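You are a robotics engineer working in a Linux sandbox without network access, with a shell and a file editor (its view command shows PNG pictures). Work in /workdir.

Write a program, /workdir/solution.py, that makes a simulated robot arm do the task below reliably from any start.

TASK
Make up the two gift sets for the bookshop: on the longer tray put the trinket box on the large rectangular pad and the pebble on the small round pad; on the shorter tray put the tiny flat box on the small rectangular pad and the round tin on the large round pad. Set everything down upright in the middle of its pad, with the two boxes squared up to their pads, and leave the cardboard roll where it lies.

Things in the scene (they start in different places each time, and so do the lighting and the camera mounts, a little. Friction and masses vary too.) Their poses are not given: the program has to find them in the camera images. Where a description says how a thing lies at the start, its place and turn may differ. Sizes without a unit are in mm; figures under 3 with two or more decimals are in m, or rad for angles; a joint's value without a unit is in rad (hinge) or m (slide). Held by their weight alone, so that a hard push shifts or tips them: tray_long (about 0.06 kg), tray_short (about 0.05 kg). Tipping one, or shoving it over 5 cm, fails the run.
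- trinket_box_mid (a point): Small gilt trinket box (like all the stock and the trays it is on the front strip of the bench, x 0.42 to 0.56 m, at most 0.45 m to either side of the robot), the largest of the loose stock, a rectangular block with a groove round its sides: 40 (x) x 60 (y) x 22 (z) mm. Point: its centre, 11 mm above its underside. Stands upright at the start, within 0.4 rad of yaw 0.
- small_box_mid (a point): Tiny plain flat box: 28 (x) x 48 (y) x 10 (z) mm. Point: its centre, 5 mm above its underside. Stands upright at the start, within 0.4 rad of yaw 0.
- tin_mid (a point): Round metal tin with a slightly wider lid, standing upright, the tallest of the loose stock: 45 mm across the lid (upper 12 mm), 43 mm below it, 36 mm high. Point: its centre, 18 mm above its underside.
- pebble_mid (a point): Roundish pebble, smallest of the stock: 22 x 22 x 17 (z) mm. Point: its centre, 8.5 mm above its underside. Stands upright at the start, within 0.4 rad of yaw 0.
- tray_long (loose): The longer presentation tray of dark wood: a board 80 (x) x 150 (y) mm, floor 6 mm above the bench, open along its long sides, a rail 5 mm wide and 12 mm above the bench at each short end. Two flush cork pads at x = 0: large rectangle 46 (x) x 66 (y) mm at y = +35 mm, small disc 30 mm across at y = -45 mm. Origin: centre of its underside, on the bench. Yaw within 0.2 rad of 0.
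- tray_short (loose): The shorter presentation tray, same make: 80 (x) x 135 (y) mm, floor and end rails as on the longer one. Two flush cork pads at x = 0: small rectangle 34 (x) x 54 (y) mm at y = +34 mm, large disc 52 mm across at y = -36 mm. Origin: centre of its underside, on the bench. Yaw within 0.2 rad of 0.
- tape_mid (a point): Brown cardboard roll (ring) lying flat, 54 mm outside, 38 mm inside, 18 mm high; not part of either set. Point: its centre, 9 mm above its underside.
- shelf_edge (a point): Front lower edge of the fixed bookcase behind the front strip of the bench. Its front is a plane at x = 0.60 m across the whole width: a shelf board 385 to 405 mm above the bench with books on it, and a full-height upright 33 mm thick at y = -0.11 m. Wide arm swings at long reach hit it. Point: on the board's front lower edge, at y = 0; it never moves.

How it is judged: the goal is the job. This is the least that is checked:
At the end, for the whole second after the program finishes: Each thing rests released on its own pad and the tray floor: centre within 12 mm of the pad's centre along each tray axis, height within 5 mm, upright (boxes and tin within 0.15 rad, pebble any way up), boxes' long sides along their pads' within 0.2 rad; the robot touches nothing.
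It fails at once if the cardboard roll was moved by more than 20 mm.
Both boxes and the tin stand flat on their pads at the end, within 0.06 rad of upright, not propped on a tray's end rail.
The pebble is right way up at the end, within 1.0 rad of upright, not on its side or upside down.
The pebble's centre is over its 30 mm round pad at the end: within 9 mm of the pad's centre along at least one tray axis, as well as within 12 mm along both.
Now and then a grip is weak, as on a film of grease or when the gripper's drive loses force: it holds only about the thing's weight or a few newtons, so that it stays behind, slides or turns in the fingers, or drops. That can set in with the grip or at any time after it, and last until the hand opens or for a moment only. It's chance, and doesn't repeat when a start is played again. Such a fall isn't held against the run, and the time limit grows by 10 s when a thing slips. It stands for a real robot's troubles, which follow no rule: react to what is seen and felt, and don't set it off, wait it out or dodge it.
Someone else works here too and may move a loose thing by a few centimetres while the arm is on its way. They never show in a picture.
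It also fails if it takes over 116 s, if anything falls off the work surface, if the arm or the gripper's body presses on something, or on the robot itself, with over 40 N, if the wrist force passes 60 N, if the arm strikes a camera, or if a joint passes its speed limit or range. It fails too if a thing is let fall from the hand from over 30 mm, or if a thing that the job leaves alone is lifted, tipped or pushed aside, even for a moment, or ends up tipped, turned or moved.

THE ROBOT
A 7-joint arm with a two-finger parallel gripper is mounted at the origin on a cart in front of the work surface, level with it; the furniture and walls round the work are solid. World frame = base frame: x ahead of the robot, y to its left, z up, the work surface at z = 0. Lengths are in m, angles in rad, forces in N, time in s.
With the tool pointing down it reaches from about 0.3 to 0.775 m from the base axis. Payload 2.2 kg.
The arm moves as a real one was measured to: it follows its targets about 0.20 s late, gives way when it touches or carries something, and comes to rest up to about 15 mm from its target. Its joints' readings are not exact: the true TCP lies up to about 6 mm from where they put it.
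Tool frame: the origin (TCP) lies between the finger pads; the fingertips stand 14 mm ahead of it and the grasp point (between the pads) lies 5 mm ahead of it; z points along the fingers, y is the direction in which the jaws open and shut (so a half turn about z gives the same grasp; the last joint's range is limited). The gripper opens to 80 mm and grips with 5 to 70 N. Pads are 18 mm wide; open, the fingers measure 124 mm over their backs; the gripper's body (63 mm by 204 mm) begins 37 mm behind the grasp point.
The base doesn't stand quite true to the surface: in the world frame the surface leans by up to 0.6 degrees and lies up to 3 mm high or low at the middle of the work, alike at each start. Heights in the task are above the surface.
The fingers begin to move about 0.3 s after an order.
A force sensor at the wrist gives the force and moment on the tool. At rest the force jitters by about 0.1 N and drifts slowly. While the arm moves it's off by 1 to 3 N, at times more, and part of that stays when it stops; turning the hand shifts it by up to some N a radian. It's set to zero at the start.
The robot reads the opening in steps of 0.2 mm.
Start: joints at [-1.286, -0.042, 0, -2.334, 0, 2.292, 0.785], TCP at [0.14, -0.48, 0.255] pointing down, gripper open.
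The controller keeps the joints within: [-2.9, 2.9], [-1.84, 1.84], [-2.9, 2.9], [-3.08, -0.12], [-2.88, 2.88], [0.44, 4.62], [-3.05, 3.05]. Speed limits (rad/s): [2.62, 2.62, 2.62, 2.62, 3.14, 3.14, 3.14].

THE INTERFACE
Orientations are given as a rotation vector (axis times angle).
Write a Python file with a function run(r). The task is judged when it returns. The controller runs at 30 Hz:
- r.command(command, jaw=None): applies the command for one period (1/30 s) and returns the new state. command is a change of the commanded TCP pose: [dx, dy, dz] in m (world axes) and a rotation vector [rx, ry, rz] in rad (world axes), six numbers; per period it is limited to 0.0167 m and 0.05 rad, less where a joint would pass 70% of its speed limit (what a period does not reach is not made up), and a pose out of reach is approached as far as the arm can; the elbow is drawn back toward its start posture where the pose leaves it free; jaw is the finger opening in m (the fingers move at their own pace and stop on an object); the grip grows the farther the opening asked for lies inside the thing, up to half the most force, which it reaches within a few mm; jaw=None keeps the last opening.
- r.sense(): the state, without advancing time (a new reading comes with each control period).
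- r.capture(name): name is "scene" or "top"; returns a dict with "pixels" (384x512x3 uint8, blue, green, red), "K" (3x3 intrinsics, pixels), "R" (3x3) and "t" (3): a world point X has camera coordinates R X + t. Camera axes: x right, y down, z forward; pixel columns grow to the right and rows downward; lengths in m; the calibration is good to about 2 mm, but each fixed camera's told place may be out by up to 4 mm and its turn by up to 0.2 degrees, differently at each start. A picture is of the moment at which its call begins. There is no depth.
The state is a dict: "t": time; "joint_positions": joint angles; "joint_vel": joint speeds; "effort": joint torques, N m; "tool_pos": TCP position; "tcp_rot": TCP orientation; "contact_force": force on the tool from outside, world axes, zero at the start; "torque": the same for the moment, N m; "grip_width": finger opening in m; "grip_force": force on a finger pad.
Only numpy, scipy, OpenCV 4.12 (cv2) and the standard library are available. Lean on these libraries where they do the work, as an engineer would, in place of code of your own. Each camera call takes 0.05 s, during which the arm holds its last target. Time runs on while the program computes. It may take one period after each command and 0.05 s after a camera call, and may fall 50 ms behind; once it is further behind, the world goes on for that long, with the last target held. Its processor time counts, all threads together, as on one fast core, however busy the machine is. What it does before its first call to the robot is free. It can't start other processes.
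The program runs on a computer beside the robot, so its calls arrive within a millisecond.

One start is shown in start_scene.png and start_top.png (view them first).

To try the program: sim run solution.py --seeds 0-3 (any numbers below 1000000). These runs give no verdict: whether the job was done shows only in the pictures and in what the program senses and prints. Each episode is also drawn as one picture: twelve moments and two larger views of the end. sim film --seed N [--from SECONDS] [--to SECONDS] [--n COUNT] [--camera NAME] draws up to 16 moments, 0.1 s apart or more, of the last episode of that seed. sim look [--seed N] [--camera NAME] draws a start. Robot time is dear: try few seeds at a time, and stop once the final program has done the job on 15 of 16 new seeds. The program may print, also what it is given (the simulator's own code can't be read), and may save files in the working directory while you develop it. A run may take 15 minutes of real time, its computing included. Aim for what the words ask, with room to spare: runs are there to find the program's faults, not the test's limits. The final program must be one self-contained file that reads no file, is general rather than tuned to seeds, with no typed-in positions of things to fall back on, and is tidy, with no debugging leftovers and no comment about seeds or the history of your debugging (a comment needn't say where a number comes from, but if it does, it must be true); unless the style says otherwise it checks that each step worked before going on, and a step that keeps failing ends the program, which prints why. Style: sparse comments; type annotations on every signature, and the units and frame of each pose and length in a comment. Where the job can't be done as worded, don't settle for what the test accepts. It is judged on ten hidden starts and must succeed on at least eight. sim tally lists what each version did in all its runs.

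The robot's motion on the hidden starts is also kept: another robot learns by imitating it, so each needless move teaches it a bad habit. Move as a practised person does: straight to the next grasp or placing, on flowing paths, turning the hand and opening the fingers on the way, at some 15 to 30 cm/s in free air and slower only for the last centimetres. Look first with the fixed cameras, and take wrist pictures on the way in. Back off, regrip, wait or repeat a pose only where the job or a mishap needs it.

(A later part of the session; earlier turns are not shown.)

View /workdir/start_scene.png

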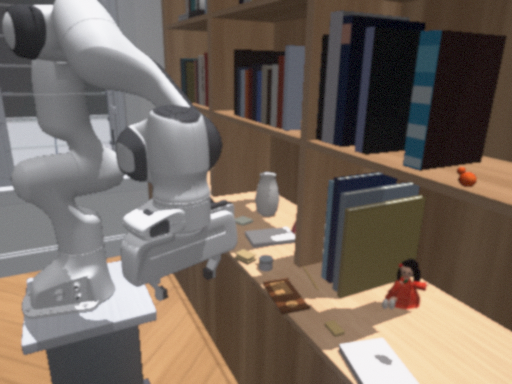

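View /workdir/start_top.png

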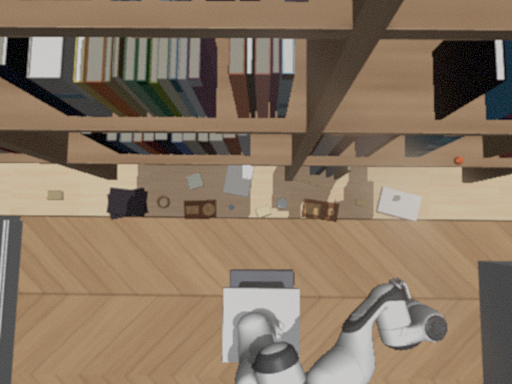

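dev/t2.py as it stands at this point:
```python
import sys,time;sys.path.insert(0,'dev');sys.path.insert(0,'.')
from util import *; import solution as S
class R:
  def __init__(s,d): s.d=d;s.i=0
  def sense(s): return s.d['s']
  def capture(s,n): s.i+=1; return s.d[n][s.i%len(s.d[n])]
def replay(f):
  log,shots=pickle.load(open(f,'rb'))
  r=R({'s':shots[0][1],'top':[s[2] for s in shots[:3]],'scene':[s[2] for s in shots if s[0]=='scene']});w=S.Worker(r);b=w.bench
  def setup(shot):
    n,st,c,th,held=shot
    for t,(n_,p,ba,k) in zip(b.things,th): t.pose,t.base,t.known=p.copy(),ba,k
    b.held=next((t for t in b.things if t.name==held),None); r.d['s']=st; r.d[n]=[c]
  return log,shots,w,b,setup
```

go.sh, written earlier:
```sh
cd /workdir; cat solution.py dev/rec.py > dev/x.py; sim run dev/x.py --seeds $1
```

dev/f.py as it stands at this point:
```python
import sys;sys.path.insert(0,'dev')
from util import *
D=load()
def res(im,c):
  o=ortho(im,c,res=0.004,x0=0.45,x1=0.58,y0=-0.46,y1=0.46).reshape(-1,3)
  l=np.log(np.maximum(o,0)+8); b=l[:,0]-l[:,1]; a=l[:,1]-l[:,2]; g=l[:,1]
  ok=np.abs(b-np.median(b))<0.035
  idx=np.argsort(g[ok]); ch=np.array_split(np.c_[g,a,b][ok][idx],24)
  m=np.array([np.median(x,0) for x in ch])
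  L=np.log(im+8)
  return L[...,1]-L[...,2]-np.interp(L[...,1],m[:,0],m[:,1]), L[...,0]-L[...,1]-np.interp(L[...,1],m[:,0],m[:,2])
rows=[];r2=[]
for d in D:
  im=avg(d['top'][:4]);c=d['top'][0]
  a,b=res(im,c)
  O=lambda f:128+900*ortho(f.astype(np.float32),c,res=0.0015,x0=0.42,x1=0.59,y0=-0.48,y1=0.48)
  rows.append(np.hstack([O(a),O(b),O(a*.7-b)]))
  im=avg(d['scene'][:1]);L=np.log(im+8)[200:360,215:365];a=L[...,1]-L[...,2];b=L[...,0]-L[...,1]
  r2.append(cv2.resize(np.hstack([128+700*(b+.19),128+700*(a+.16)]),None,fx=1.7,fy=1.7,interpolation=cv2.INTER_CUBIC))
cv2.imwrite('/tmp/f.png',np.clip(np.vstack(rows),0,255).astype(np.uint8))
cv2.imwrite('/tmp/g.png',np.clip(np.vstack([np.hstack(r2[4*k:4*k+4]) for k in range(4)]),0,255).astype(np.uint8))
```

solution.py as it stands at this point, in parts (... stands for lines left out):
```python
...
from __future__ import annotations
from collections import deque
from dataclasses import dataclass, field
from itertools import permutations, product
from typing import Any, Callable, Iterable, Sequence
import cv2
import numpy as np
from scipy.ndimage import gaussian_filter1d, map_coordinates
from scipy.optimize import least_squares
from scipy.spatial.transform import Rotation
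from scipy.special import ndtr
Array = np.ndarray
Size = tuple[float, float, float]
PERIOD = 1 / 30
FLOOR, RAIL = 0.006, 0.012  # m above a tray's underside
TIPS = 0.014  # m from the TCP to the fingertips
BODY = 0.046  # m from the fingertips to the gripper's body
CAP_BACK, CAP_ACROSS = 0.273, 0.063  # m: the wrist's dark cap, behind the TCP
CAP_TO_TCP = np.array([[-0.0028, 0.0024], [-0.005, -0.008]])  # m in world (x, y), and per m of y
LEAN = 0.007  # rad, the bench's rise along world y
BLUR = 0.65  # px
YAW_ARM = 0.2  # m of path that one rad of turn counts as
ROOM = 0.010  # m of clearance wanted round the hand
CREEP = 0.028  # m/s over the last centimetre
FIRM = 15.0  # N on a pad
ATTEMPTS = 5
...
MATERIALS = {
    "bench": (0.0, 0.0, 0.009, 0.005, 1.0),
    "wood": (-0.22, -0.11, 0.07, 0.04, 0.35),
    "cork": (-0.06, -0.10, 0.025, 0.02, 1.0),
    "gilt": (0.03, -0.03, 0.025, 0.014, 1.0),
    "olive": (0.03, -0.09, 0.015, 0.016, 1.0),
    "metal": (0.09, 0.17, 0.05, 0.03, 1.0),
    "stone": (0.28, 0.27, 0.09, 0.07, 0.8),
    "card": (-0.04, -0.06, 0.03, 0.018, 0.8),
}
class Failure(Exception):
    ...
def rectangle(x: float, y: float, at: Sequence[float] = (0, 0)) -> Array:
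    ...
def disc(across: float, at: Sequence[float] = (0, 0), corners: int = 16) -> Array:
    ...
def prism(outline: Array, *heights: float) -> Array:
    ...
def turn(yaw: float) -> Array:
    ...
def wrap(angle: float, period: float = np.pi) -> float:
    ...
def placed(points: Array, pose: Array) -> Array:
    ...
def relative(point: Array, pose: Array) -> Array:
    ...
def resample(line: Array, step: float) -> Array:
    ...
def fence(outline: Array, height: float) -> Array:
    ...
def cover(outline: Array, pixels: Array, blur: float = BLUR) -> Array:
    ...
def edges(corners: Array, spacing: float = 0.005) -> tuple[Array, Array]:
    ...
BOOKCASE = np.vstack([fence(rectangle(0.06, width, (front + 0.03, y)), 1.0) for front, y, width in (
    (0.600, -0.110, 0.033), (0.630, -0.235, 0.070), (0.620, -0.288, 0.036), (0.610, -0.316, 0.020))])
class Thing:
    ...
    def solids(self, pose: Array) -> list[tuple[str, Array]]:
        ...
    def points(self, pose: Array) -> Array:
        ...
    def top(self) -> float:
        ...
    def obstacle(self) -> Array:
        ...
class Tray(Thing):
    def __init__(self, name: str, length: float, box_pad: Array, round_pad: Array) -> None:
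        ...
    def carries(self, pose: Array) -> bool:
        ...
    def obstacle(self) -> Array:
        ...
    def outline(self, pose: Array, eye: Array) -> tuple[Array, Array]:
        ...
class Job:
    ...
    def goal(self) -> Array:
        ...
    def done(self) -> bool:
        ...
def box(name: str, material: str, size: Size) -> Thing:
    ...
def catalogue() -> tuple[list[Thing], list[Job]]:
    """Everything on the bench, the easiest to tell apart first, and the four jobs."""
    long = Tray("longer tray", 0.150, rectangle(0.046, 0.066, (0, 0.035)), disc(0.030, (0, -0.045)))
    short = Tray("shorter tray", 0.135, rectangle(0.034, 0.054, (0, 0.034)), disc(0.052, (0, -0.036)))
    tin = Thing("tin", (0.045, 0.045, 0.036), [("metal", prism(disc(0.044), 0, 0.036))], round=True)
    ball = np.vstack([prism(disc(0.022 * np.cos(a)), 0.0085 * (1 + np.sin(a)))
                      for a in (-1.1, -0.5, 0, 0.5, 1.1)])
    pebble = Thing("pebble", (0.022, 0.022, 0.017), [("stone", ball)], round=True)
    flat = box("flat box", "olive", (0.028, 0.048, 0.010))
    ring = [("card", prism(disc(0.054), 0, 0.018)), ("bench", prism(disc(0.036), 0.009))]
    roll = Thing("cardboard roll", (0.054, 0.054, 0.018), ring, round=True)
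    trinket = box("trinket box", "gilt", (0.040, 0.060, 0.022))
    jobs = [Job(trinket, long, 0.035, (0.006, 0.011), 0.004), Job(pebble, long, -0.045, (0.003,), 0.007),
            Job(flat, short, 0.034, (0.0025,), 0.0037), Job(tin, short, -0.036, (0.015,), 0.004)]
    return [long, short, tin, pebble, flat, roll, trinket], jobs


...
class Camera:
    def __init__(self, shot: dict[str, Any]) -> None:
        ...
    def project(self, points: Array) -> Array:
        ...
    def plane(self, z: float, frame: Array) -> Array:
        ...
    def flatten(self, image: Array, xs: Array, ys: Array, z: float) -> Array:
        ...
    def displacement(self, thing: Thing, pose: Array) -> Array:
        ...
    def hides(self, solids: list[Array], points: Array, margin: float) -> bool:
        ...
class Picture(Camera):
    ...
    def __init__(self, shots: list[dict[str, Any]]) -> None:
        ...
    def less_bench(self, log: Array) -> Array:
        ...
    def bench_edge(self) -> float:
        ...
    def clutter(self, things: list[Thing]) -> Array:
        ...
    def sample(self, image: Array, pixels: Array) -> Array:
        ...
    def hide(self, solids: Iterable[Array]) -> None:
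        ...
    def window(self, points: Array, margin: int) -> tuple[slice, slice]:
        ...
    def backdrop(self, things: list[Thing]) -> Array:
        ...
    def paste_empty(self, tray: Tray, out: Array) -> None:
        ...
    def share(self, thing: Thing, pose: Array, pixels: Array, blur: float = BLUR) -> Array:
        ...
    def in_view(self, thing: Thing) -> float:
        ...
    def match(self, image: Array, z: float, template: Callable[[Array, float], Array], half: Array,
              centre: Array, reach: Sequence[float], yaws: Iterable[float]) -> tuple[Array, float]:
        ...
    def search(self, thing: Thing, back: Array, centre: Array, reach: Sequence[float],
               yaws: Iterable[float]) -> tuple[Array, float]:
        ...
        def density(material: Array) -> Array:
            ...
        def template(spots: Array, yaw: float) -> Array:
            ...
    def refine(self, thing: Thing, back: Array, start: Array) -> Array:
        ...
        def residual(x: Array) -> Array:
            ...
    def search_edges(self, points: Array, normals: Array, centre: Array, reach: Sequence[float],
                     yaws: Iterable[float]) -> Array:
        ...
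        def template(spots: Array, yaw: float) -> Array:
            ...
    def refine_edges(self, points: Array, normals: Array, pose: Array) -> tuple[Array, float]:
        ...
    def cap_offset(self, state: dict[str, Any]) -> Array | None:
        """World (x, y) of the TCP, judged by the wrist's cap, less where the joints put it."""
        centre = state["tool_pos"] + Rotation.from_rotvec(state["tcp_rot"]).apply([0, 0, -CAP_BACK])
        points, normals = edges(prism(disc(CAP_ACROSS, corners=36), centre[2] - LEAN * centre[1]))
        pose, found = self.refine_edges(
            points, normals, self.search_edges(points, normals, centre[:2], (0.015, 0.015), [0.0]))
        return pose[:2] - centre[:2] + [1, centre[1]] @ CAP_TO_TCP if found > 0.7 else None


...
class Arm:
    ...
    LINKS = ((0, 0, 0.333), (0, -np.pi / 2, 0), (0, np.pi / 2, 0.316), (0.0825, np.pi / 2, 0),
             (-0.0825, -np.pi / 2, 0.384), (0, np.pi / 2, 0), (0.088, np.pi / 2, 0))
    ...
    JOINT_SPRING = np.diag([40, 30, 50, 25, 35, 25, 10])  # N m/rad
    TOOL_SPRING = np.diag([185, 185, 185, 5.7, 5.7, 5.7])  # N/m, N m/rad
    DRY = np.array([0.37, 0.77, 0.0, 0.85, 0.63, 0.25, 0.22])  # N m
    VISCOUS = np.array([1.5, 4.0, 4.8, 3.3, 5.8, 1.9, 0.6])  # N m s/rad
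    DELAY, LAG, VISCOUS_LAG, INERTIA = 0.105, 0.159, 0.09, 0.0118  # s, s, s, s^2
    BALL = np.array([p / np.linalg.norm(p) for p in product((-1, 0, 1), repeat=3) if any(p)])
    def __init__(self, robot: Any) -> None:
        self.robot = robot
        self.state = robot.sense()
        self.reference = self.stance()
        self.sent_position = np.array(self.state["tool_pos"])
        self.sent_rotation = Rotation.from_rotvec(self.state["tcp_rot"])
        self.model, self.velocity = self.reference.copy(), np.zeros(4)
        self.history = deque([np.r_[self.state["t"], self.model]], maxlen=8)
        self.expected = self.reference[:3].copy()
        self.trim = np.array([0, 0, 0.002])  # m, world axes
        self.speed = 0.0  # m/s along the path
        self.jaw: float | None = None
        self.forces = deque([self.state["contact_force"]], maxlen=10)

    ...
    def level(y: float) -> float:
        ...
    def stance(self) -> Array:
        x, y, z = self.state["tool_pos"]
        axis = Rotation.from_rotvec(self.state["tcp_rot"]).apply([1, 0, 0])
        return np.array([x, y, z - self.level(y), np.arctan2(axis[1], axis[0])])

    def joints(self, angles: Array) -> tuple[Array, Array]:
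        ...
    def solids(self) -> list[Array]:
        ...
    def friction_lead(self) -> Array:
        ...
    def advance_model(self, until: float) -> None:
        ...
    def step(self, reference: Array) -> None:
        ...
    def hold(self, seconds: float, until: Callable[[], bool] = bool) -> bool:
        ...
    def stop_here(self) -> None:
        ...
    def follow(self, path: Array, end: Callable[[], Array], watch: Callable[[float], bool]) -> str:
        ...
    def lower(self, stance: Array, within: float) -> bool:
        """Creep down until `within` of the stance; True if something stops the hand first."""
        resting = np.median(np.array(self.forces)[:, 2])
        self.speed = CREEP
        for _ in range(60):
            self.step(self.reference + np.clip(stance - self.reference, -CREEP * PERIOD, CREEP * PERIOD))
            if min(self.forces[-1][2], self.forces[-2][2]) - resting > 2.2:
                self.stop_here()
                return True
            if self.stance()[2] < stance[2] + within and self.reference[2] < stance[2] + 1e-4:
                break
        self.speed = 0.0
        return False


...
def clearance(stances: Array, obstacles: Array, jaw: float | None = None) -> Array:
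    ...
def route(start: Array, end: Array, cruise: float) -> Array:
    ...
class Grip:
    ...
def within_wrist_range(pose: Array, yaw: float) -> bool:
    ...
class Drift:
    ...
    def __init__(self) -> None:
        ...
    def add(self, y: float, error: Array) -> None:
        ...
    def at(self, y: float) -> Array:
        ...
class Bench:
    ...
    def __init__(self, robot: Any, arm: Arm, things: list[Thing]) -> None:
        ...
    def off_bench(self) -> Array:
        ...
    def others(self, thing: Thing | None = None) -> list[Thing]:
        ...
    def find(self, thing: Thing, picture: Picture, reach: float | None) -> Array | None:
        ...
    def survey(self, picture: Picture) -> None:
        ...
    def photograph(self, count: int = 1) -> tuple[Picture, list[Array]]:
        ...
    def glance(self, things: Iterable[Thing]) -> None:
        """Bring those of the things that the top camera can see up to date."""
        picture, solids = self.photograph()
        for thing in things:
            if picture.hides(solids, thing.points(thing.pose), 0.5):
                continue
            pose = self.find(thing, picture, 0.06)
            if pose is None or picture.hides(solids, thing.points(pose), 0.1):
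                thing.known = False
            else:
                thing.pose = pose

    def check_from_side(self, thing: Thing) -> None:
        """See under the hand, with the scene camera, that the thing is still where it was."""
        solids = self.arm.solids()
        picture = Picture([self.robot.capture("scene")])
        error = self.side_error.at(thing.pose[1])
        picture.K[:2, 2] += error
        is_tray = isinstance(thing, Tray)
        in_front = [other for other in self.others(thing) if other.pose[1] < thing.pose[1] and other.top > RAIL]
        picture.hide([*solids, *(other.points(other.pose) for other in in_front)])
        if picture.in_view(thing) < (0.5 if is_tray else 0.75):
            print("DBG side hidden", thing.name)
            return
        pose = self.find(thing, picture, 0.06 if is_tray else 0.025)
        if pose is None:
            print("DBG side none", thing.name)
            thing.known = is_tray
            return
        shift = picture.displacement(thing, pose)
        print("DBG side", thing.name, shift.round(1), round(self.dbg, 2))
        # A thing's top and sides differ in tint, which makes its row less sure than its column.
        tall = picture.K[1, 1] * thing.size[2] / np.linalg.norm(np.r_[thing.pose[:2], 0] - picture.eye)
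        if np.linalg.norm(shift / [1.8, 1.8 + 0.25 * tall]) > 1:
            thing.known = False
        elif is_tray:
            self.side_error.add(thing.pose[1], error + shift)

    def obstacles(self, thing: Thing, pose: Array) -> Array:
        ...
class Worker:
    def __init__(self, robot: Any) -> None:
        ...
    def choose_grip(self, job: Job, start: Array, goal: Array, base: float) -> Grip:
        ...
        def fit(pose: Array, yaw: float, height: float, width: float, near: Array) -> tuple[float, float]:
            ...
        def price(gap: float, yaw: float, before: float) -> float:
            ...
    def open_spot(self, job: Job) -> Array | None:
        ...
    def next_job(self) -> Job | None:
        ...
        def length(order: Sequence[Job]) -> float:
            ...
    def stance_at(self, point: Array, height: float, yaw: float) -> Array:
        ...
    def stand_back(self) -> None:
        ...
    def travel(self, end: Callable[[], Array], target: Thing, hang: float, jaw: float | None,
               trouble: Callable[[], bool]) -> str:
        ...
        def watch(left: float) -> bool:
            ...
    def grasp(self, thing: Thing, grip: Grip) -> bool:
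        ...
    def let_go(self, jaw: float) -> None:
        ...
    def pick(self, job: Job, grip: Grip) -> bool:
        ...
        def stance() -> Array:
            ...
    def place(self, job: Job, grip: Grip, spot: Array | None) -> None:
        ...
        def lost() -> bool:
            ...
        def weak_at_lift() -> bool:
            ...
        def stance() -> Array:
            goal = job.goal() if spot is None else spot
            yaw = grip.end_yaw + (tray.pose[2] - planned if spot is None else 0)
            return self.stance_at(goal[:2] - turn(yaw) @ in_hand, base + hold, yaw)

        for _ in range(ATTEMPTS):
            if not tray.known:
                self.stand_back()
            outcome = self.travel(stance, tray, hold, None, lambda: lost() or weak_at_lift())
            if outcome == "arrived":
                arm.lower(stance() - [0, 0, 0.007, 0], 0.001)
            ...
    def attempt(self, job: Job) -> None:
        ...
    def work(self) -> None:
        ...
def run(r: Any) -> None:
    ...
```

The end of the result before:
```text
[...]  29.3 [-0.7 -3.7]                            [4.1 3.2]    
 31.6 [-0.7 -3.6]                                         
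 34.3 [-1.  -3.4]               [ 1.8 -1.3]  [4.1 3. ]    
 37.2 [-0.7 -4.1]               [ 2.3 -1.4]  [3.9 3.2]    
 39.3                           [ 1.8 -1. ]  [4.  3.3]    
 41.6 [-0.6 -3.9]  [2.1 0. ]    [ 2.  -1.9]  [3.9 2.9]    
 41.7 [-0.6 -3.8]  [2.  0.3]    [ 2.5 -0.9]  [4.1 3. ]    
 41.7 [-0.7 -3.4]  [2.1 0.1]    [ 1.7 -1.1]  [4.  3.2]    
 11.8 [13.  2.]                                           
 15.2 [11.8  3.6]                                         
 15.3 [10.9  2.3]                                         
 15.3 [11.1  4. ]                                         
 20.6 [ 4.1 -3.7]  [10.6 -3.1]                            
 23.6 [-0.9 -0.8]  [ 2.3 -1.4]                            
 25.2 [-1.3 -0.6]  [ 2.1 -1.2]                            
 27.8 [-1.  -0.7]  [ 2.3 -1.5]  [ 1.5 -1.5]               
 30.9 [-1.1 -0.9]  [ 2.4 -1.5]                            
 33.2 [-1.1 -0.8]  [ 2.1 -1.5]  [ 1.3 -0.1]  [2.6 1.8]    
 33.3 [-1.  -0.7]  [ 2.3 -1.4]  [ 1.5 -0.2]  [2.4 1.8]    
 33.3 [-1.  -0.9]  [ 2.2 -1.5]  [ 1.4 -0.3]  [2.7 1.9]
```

```bash
cd /workdir; python3 - <<'E'
s=open('/workdir/solution.py').read()
def rep(a,b):
    global s
    assert a in s,a
    s=s.replace(a,b)
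def between(a,b,new):
    global s
    i=s.index(a);j=s.index(b,i);s=s[:i]+new+s[j:]
between("        self.speed = CREEP\n","# ------","""        self.speed = CREEP
        while self.expected[2] > stance[2] + within or self.reference[2] > stance[2] + 1e-4:
            self.step(self.reference + np.clip(stance - self.reference, -CREEP * PERIOD, CREEP * PERIOD))
            if min(self.forces[-1][2], self.forces[-2][2]) - resting > 2.2:
                self.stop_here()
                return True
        self.speed = 0.0
        return False


""")
rep("arm.lower(stance() - [0, 0, 0.007, 0], 0.001)","# A light press, short of where the fingertips would drag the tray should the thing slide.\n                arm.lower(stance() - [0, 0, np.clip(hold - 0.002, 0, 0.0025), 0], 0.0015)")
rep("(0.006, 0.011), 0.004), Job(pebble, long, -0.045, (0.003,), 0.007)","(0.007, 0.011), 0.004), Job(pebble, long, -0.045, (0.004,), 0.007)")
rep("(0.0025,), 0.0037)","(0.0035,), 0.0037)")
rep("""        self.reference = self.stance()
        self.sent_position""","""        self.reference = np.zeros(4)
        self.reference = self.stance()
        self.sent_position""")
rep("        return np.array([x, y, z - self.level(y), np.arctan2(axis[1], axis[0])])","        yaw = self.reference[3] + wrap(np.arctan2(axis[1], axis[0]) - self.reference[3], 2 * np.pi)\n        return np.array([x, y, z - self.level(y), yaw])")
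rep("(0.015, 0.015), [0.0])","(0.018, 0.018), [0.0])")
between("            if picture.hides(solids, thing.points(thing.pose), 0.5):","    def check_from_side","""            whole = not picture.hides(solids, thing.points(thing.pose), 0.5)
            is_tray = isinstance(thing, Tray)
            if not (whole or is_tray and picture.in_view(thing) > 0.6):
                continue
            pose = self.find(thing, picture, 0.06)
            if pose is not None and (is_tray or not picture.hides(solids, thing.points(pose), 0.1)):
                thing.pose = pose
            elif whole:
                thing.known = False

""")
open('/workdir/solution.py','w').write(s)
E
mv logs/* old/; bash dev/go.sh 12-17 | grep -v 'DBG side [a-z]* [a-z]* *\[-\? \?0\.. *-\?0\.\|DBG side [a-z]* \[-\? \?0\.. *-\?0\.'
```

```text
seed 12: ran (33.77 s, 0.35 s of it while the program computed)
  peaks (forces smoothed over 0.04 s; joint_speed as a share of its limit): {'wrist_N': 3.45, 'joint_speed': 0.31}
  printed:
    DBG 5.0 pick tin [ 0.5184 -0.3953  0.    ] yaw 1.57 gap 0.038 err [-1.2  0.1 -1.2 -6.1] w 0.0439 f 34.9
    DBG 9.3 place tin arrived err [ 1.1 -0.1 -1.1  7.8] off [-3.3  0.6] inhand -0.1
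    DBG   expect tin [1.1 1.1]
    DBG 12.8 pick flat box [0.4878 0.0205 0.057 ] yaw 1.62 gap 0.018 err [-0.5 -0.8  0.2  1.9] w 0.0276 f 35.0
    DBG 15.8 place flat box arrived err [ 0.3 -0.4 -0.3  2.2] off [-3. -0.] inhand 0.7
    DBG   expect flat box [ 0.4 -1.3]
    DBG 19.0 pick pebble [0.5261 0.439  0.    ] yaw 1.57 gap 0.010 err [  0.8  -1.1   0.3 -13.2] w 0.0196 f 35.0
    DBG 23.7 place pebble arrived err [ 0.2 -0.2  0.1 -4.4] off [-4.9  5.1] inhand 1.1
    DBG   expect pebble [0.2 0.9]
    DBG side hidden trinket box
    DBG 27.6 pick trinket box [ 0.5437 -0.0613 -0.2195] yaw 2.91 gap 0.014 err [-0.9 -0.8 -0.2 -5.9] w 0.0596 f 33.2
    DBG 30.1 place trinket box arrived err [-0.2 -0.4 -0.6 -1.3] off [-5.   4.3] inhand -0.7
    DBG   expect trinket box [-0.1 -1.4]
    DBG stand back 30.4333 []
    DBG final trinket box [-1.5 -1.2] 0.012
    DBG final pebble [0.5 0.9] 0.152
    DBG final flat box [ 0.  -1.6] 0.028
    DBG final tin [2.2 2.1] 0.166
    both gift sets are made up
    log 00fd4eef
seed 13: ran (33.05 s, 0.35 s of it while the program computed)
  peaks (forces smoothed over 0.04 s; joint_speed as a share of its limit): {'wrist_N': 3.51, 'joint_speed': 0.27}; upsets: ['trinket_box was moved 32 mm at 6.7 s']
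  printed:
    DBG 5.0 pick tin [ 0.5003 -0.3962  0.    ] yaw 1.57 gap 0.042 err [-0.9  0.3 -1.2 -5.9] w 0.0439 f 35.0
    DBG 9.2 place tin arrived err [ 1.9 -0.1 -0.1  7.7] off [-2.1 -1.5] inhand -0.3
    DBG   expect tin [1.9 1.3]
    DBG side trinket box [ 0.2 -1.1] 0.79
    DBG 12.3 pick trinket box [ 0.4784  0.1093 -0.2399] yaw 1.33 gap 0.013 err [ 0.1 -1.4 -0.1 -2.4] w 0.0396 f 35.0
    DBG 15.3 place trinket box arrived err [ 0.1  0.4 -0.2  2.3] off [-3.1  1.7] inhand 1.3
    DBG   expect trinket box [ 0.1 -0.6]
    DBG 18.7 pick flat box [ 0.52   -0.0092 -0.1285] yaw 1.44 gap 0.018 err [-0.5  1.   0.6  0.2] w 0.0276 f 34.9
    DBG 21.8 place flat box arrived err [ 0.6 -0.2 -0.5  0.5] off [-1.7 -2. ] inhand -0.9
    DBG   expect flat box [ 0.7 -1.1]
    DBG 24.8 pick pebble [0.5023 0.3891 0.    ] yaw 1.57 gap 0.011 err [  0.4  -0.9   0.4 -14.2] w 0.0196 f 35.1
    DBG 29.3 place pebble arrived err [ 0.3 -0.4  0.3 -4.5] off [-3.1  2.2] inhand 0.9
    DBG   expect pebble [0.3 0.6]
    DBG stand back 29.7417 []
    DBG final trinket box [0.7 0.1] -0.003
    DBG final pebble [1.  1.7] 0.104
    DBG final flat box [ 1.4 -0.9] 0.028
    DBG final tin [2.7 1.5] 0.201
    both gift sets are made up
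    log 016a0d67
seed 14: ran (32.52 s, 0.42 s of it while the program computed)
  peaks (forces smoothed over 0.04 s; joint_speed as a share of its limit): {'wrist_N': 4.05, 'joint_speed': 0.27}
  printed:
    DBG 5.0 pick tin [ 0.4777 -0.4214  0.    ] yaw 1.57 gap 0.037 err [-1.1  0.4 -0.8 -5.8] w 0.0439 f 35.0
    DBG 9.2 place tin arrived err [ 1.8 -0.8  0.3  8.3] off [-5.9  2.7] inhand -0.4
    DBG   expect tin [1.7 0.1]
    DBG 12.3 pick flat box [ 0.4855  0.0819 -0.2909] yaw 1.28 gap 0.008 err [-0.4 -1.5 -0.1 -3.2] w 0.0276 f 35.0
    DBG 15.0 place flat box arrived err [ 0.1  0.2  0.1 -3.7] off [-6.   2.5] inhand 1.5
    DBG   expect flat box [ 0.1 -0.8]
    DBG 18.2 pick trinket box [0.5066 0.4238 0.1519] yaw 1.72 gap 0.025 err [ 0.4 -0.7  0.4  6.1] w 0.0396 f 34.8
    DBG 22.5 place trinket box arrived err [ 0.6 -0.2  0.8 -4.5] off [-5.2  5.6] inhand 0.7
    DBG   expect trinket box [ 0.6 -1.3]
    DBG 25.8 pick pebble [ 0.4982 -0.041   0.    ] yaw 1.57 gap 0.011 err [-0.4  0.   0.3 -0.1] w 0.0194 f 35.0
    DBG 28.7 place pebble arrived err [  0.1  -0.   -0.1 -12.8] off [-4.9  6.1] inhand -0.1
    DBG   expect pebble [0.2 1. ]
    DBG stand back 29.1583 []
    DBG final trinket box [ 0.2 -0.9] -0.006
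    DBG final pebble [0.3 2.1] -0.162
    DBG final flat box [-1.  -0.8] -0.012
    DBG final tin [1.4 0.2] -0.107
    both gift sets are made up
    log 0159474b
seed 15: ran (32.05 s, 0.4 s of it while the program computed)
  peaks (forces smoothed over 0.04 s; joint_speed as a share of its limit): {'wrist_N': 3.46, 'joint_speed': 0.33}
  printed:
    DBG 5.0 pick tin [ 0.5026 -0.4336  0.    ] yaw 1.57 gap 0.025 err [-0.3  0.7 -0.9 -6.3] w 0.0439 f 35.0
    DBG 7.3 place tin arrived err [-0.4 -0.8  0.  14.3] off [-4.8  4.6] inhand -0.7
    DBG   expect tin [-0.3  0.3]
    DBG 10.7 pick pebble [ 0.4992 -0.1365  0.    ] yaw 1.05 gap 0.012 err [-0.8 -1.7  0.1 20.7] w 0.0194 f 35.0
    DBG 13.9 place pebble arrived err [ 1.1  3.  -0.6 -1. ] off [-5.  -0.5] inhand 1.8
    DBG   expect pebble [0.5 4.2]
    DBG 17.6 pick trinket box [0.49   0.0535 0.0598] yaw 0.04 gap 0.009 err [-0.6  0.  -0.3  9.9] w 0.0594 f 35.0
    DBG 20.3 place trinket box arrived err [ 0.1  0.3 -0.   3.8] off [-4.9 -0.2] inhand 0.6
    DBG   expect trinket box [ 0.1 -0.7]
    DBG side hidden flat box
    DBG 24.0 pick flat box [ 0.524   0.4006 -0.2513] yaw 1.32 gap 0.018 err [-0.3 -0.8 -0.4 -7. ] w 0.0276 f 35.0
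    DBG 28.2 place flat box arrived err [ 0.   0.   0.5 -0.6] off [-5.   3.8] inhand 0.8
    DBG   expect flat box [ 0.  -0.9]
    DBG stand back 28.6917 []
    DBG final trinket box [ 1.6 -0.7] 0.019
    DBG final pebble [-0.3  5.1] 0.194
    DBG final flat box [-1.6 -1.2] -0.013
    DBG final tin [0.6 0.9] 0.063
    both gift sets are made up
    log 011239ee
seed 16: ran (31.45 s, 0.37 s of it while the program computed)
  peaks (forces smoothed over 0.04 s; joint_speed as a share of its limit): {'wrist_N': 5.03, 'joint_speed': 0.31}; upsets: ['trinket_box was moved 20 mm at 1.9 s']
  printed:
    DBG side trinket box [-1.4 -0.6] 0.84
    DBG 4.9 pick trinket box [ 0.5114 -0.4076 -0.203 ] yaw 1.37 gap 0.025 err [-0.8  0.2 -0.8 -6. ] w 0.0396 f 34.9
    DBG 7.4 place trinket box arrived err [-0.2 -1.5 -0.  13.6] off [-5.2 -0.9] inhand -0.1
    DBG   expect trinket box [-0.1 -2.5]
    DBG 10.6 pick flat box [ 0.4774 -0.0728  0.1572] yaw 1.73 gap 0.015 err [-1.2 -0.7 -0.   0.2] w 0.0276 f 35.0
    DBG 13.8 place flat box arrived err [ 1.4 -0.9 -0.3  4.1] off [-5.6 -5.4] inhand 0.5
    DBG   expect flat box [ 1.3 -2.1]
    DBG 16.7 pick pebble [0.5201 0.3734 0.    ] yaw 1.57 gap 0.012 err [-0.  -0.8  0.7 11. ] w 0.0196 f 35.0
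    DBG 21.2 place pebble arrived err [ 0.3 -0.3  0.  -4. ] off [-5.4 -0.9] inhand 0.9
    DBG   expect pebble [0.3 0.8]
    DBG 25.1 pick tin [0.498  0.0096 0.    ] yaw 1.57 gap 0.032 err [-0.6  0.6  0.2  0.6] w 0.0439 f 35.0
    DBG 27.7 place tin arrived err [ 0.4 -0.5 -0.2 -1.1] off [-5.6 -5.1] inhand -0.6
    DBG   expect tin [0.3 0.4]
    DBG stand back 28.1333 []
    DBG final trinket box [-1.  -2.3] 0.02
    DBG final pebble [-0.3  0.8] 0.068
    DBG final flat box [ 0.7 -3. ] 0.007
    DBG final tin [0.1 0.6] -0.152
    both gift sets are made up
    log 008a0f1e
seed 17: ran (33.81 s, 0.26 s of it while the program computed)
  peaks (forces smoothed over 0.04 s; joint_speed as a share of its limit): {'wrist_N': 4.56, 'joint_speed': 0.4}
  printed:
    DBG 5.0 pick flat box [ 0.5078 -0.3811  0.0227] yaw 1.59 gap 0.018 err [-1.1  0.7 -1.2 -5.8] w 0.0276 f 34.7
    the grip on the flat box gave way
    DBG 9.5 place flat box arrived err [-1.1 -1.  -0.2 12.3] off [-7.8  4.1] inhand -0.7
    DBG   expect flat box [-1.1 -1.9]
    DBG 13.0 pick trinket box [ 0.4932 -0.0986 -0.258 ] yaw 2.88 gap 0.010 err [-0.5 -0.6 -0.5 -5.5] w 0.0596 f 32.7
    DBG 16.2 place trinket box arrived err [ 2.  -1.3 -0.4  4.5] off [-6.6 -0.7] inhand -0.4
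    DBG   expect trinket box [ 2.1 -2.1]
    DBG 19.5 pick pebble [0.4955 0.1059 0.    ] yaw 2.62 gap 0.012 err [-0.4 -0.9 -0.1 15.9] w 0.0188 f 35.0
    DBG 22.2 place pebble arrived err [-0.2 -0.1 -0.3 17.3] off [-7.1 -0.8] inhand 0.0
    DBG   expect pebble [-0.2  0.9]
    DBG 25.6 pick tin [0.4668 0.401  0.    ] yaw 1.57 gap 0.082 err [-0.5 -0.7  0.5  0.2] w 0.0441 f 35.2
    DBG 30.1 place tin arrived err [ 0.8 -0.   1.1 -5.3] off [-7.6  4.1] inhand 0.7
    DBG   expect tin [0.8 1. ]
    DBG stand back 30.5167 []
    DBG final trinket box [ 3.2 -3.2] -0.048
    DBG final pebble [-0.7 -0.5] 0.063
    DBG final flat box [-3.  -3.3] 0.029
    DBG final tin [0.5 0.3] -0.031
    both gift sets are made up
    log 010b20c2
seed 12 drawn, picture: /workdir/pics/film_34_12.png
seed 13 drawn, picture: /workdir/pics/film_34_13.png
seed 14 drawn, picture: /workdir/pics/film_34_14.png
seed 15 drawn, picture: /workdir/pics/film_34_15.png
seed 16 drawn, picture: /workdir/pics/film_34_16.png
seed 17 drawn, picture: /workdir/pics/film_34_17.png
6 run
```

View /workdir/pics/film_34_17.png

```bash
cd /workdir; mkdir -p looks; for s in $(seq 500 579); do f=$(sim look --seed $s --camera top | sed 's/picture: //'); mv $f looks/$s.png; done; ls looks | wc -l
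cat > dev/lk.py <<'E'
import sys;sys.path.insert(0,'dev');sys.path.insert(0,'.')
from t2 import *
np.set_printoptions(precision=2,suppress=True,linewidth=220)
D=load();ref=D[2];c=ref['top'][0]
def feat(im):
    l=np.log(im.astype(np.float32)+8);return cv2.GaussianBlur(np.clip(l[...,0]-l[...,1],-.35,.1),(0,0),2)
F=feat(avg(ref['top']));mask=np.zeros(F.shape,np.uint8);mask[160:300,10:500]=1
rows=[];SC=[]
orig=S.Bench.find
def find(s,t,p,r):
    o=orig(s,t,p,r);cur.append(s.dbg);return o
S.Bench.find=find
for f in sorted(glob.glob('looks/*.png')):
    im=cv2.imread(f);G=feat(im)
    (dx,dy),_=cv2.phaseCorrelate(F[150:320],G[150:320],cv2.createHanningWindow((512,170),cv2.CV_32F))
    _,A=cv2.findTransformECC(F,G,np.float32([[1,0,dx],[0,1,dy]]),cv2.MOTION_EUCLIDEAN,(3,60,1e-5),mask,1)
    sh=dict(c,pixels=im,K=np.vstack([A,[0,0,1]])@c['K']);cur=[]
    pic=S.Picture([sh]);B=S.Bench.__new__(S.Bench);B.things,_=S.catalogue();B.trays=B.things[:2];B.held=None;B.edge=pic.bench_edge();pic.hide([B.off_bench()])
    try:B.survey(pic)
    except S.Failure as e:print(f,e,np.array(cur))
    SC.append(cur+[0]*(7-len(cur)))
    if min(cur)<.5:print(f,B.edge,np.array(cur))
    o=ortho(im,sh,res=0.002,x0=0.42,x1=0.6,y0=-0.49,y1=0.49)
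    for t,col in zip(B.things,[(0,255,0),(255,255,0),(0,0,255),(0,0,255),(255,0,0),(0,255,0),(255,0,255)]):
      cv2.polylines(o,[cv2.convexHull((np.c_[.49-t.points(t.pose)[:,1],.6-t.points(t.pose)[:,0]]*8000).astype(np.int32))],True,col,1,cv2.LINE_AA,4)
    rows.append(o)
print(np.min(SC,0))
cv2.imwrite('/tmp/f.png',np.hstack([np.vstack(rows[i:i+20]) for i in range(0,80,20)]))
E
python3 dev/lk.py
```

View /tmp/f.png

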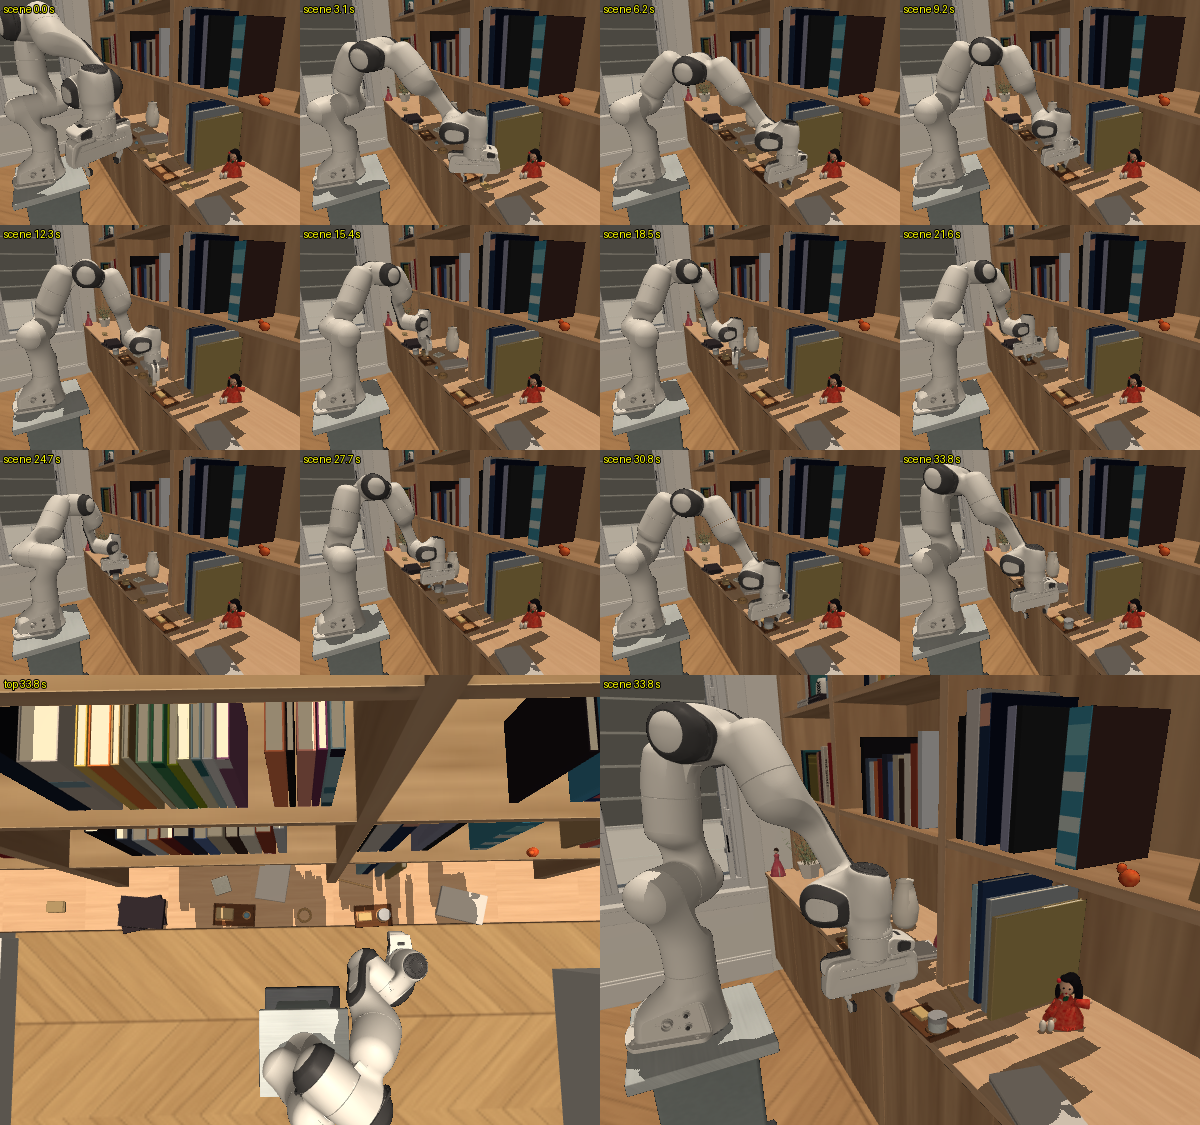

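```text
80
looks/538.png 0.44199999999999995 [0.83 0.76 0.88 0.7  0.9  0.41 0.83]
looks/540.png 0.44399999999999995 [0.78 0.68 0.92 0.7  0.87 0.47 0.82]
looks/549.png 0.43699999999999994 [0.76 0.86 0.88 0.66 0.88 0.26 0.84]
looks/559.png 0.48 [0.65 0.51 0.9  0.34 0.88 0.47 0.27]
[0.65 0.51 0.84 0.34 0.84 0.26 0.27]
```

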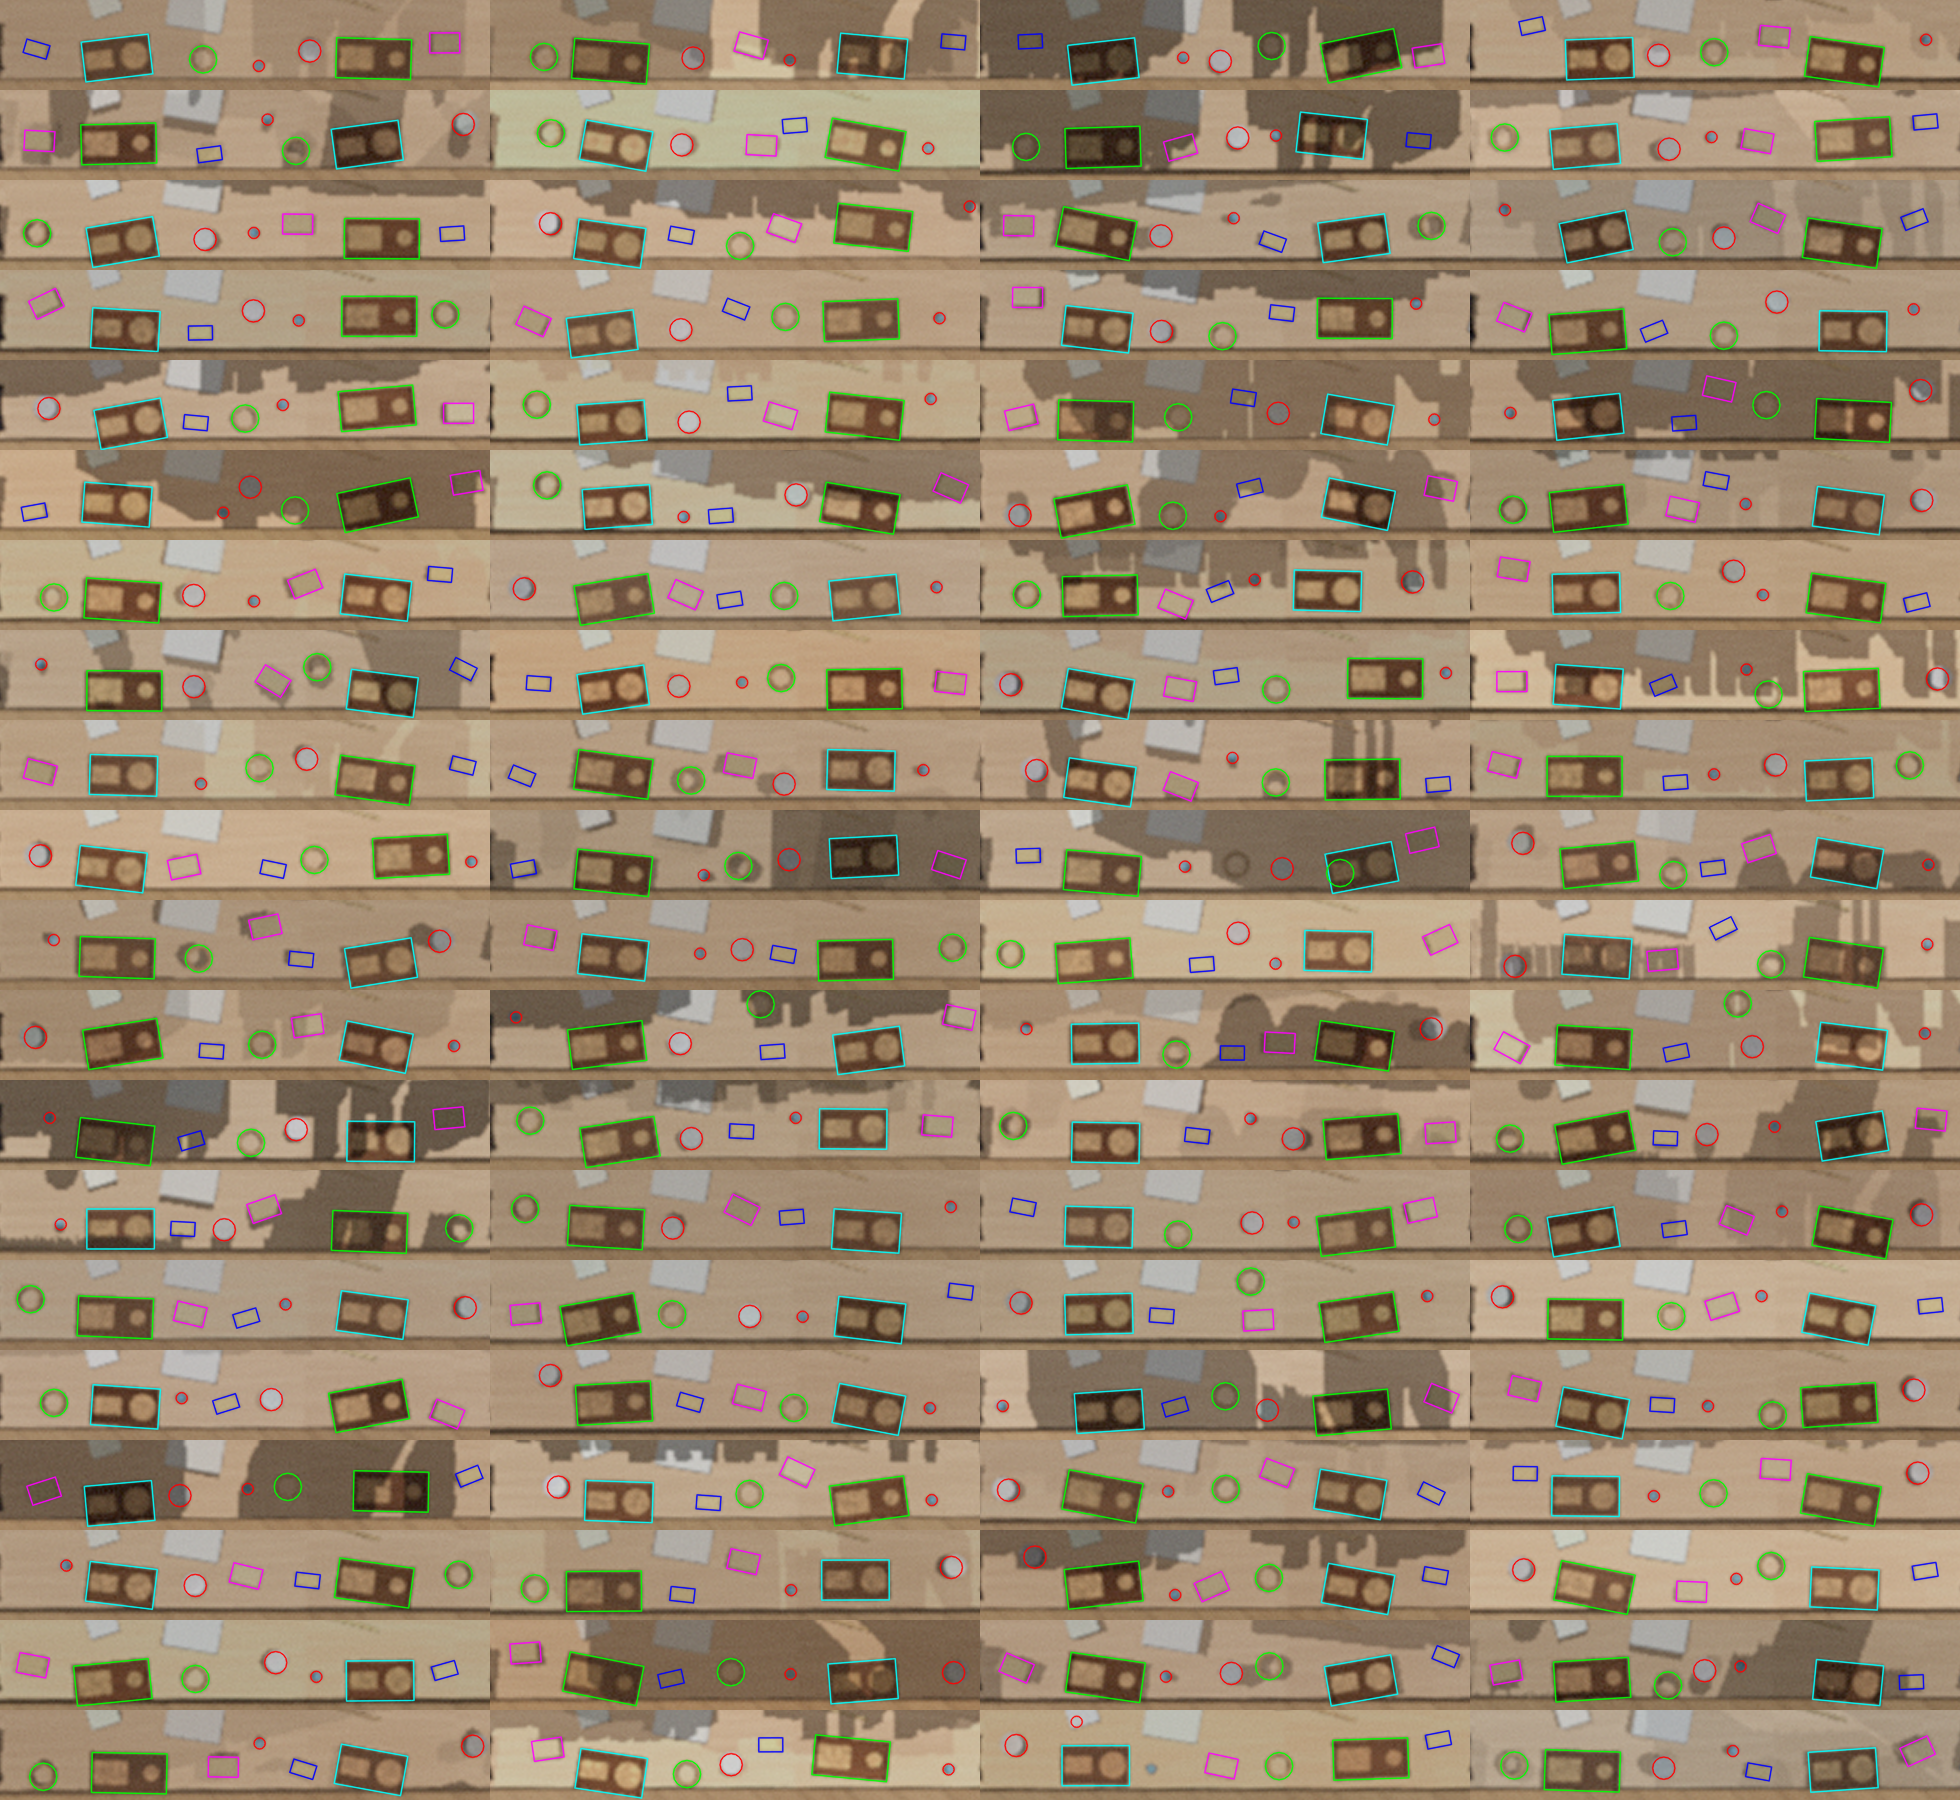

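```bash
cd /workdir; cat > dev/lk2.py <<'E'
exec(open('dev/lk.py').read().split("rows=[]")[0])
out=[]
for n in (559,549,538):
    im=cv2.imread(f'looks/{n}.png');G=feat(im)
    (dx,dy),_=cv2.phaseCorrelate(F[150:320],G[150:320],cv2.createHanningWindow((512,170),cv2.CV_32F))
    _,A=cv2.findTransformECC(F,G,np.float32([[1,0,dx],[0,1,dy]]),cv2.MOTION_EUCLIDEAN,(3,60,1e-5),mask,1)
    sh=dict(c,pixels=im,K=np.vstack([A,[0,0,1]])@c['K']);pic=S.Picture([sh])
    xs,ys=np.arange(.6,.4,-.0016),np.arange(.49,-.49,-.0016)
    t=pic.flatten(pic.tint,xs,ys,0)
    out.append(np.hstack([ortho(im,sh,res=0.0016,x0=0.4,x1=0.6,y0=-0.49,y1=0.49),*[cv2.merge([(128+900*t[...,i]).clip(0,255).astype(np.uint8)]*3) for i in(0,1)]]))
    l=np.log(ortho(im,sh,res=0.004,x0=0.45,x1=0.58,y0=-0.46,y1=0.46)+8.);print(n,np.percentile(l[...,0]-l[...,1],[10,30,50,70,90]))
    xs=np.arange(.48,.39,-.005);print(np.percentile(pic.flatten(pic.tint[...,1],xs,np.arange(-.45,.45,.004),0),70,axis=1)*100)
cv2.imwrite('/tmp/f.png',np.vstack(out))
m=[]
for f in glob.glob('looks/*'):
    l=np.log(cv2.imread(f)[185:210,150:370]+8.);m.append(np.median(l[...,0]-l[...,1]))
print(np.sort(m))
E
python3 dev/lk2.py
```

View /tmp/f.png

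```text
559 [-0.29 -0.22 -0.21 -0.2  -0.19]
[-0.08  0.1   0.09  0.09  0.27  0.21  0.4   0.58 -2.21 -2.6  -2.36 -2.31 -2.36 -2.62 -2.52 -2.44 -2.62 -2.56]
549 [-0.26 -0.19 -0.18 -0.16 -0.15]
[ 0.39  0.25  0.05  0.13  0.08  0.08  0.38  0.11 -1.5  -5.58 -7.75 -7.6  -7.65 -7.45 -7.43 -7.51 -7.48 -7.61]
538 [-0.33 -0.26 -0.24 -0.23 -0.2 ]
[ 0.22 -0.09 -0.22 -0.12  0.19 -0.05  0.74 -0.25 -5.38 -6.83 -6.59 -6.22 -6.14 -6.4  -6.3  -6.34 -6.27 -6.36]
[-0.24 -0.23 -0.22 -0.21 -0.21 -0.2  -0.2  -0.2  -0.2  -0.2  -0.2  -0.19 -0.19 -0.19 -0.19 -0.19 -0.19 -0.19 -0.19 -0.19 -0.19 -0.19 -0.19 -0.19 -0.19 -0.18 -0.18 -0.18 -0.18 -0.18 -0.18 -0.18 -0.18 -0.18 -0.18 -0.18
 -0.18 -0.18 -0.18 -0.18 -0.18 -0.18 -0.18 -0.18 -0.18 -0.18 -0.18 -0.18 -0.18 -0.18 -0.18 -0.17 -0.17 -0.17 -0.17 -0.17 -0.17 -0.17 -0.17 -0.17 -0.17 -0.17 -0.17 -0.17 -0.17 -0.17 -0.17 -0.17 -0.17 -0.17 -0.17 -0.17
 -0.16 -0.16 -0.16 -0.15 -0.15 -0.15 -0.15 -0.14]
```

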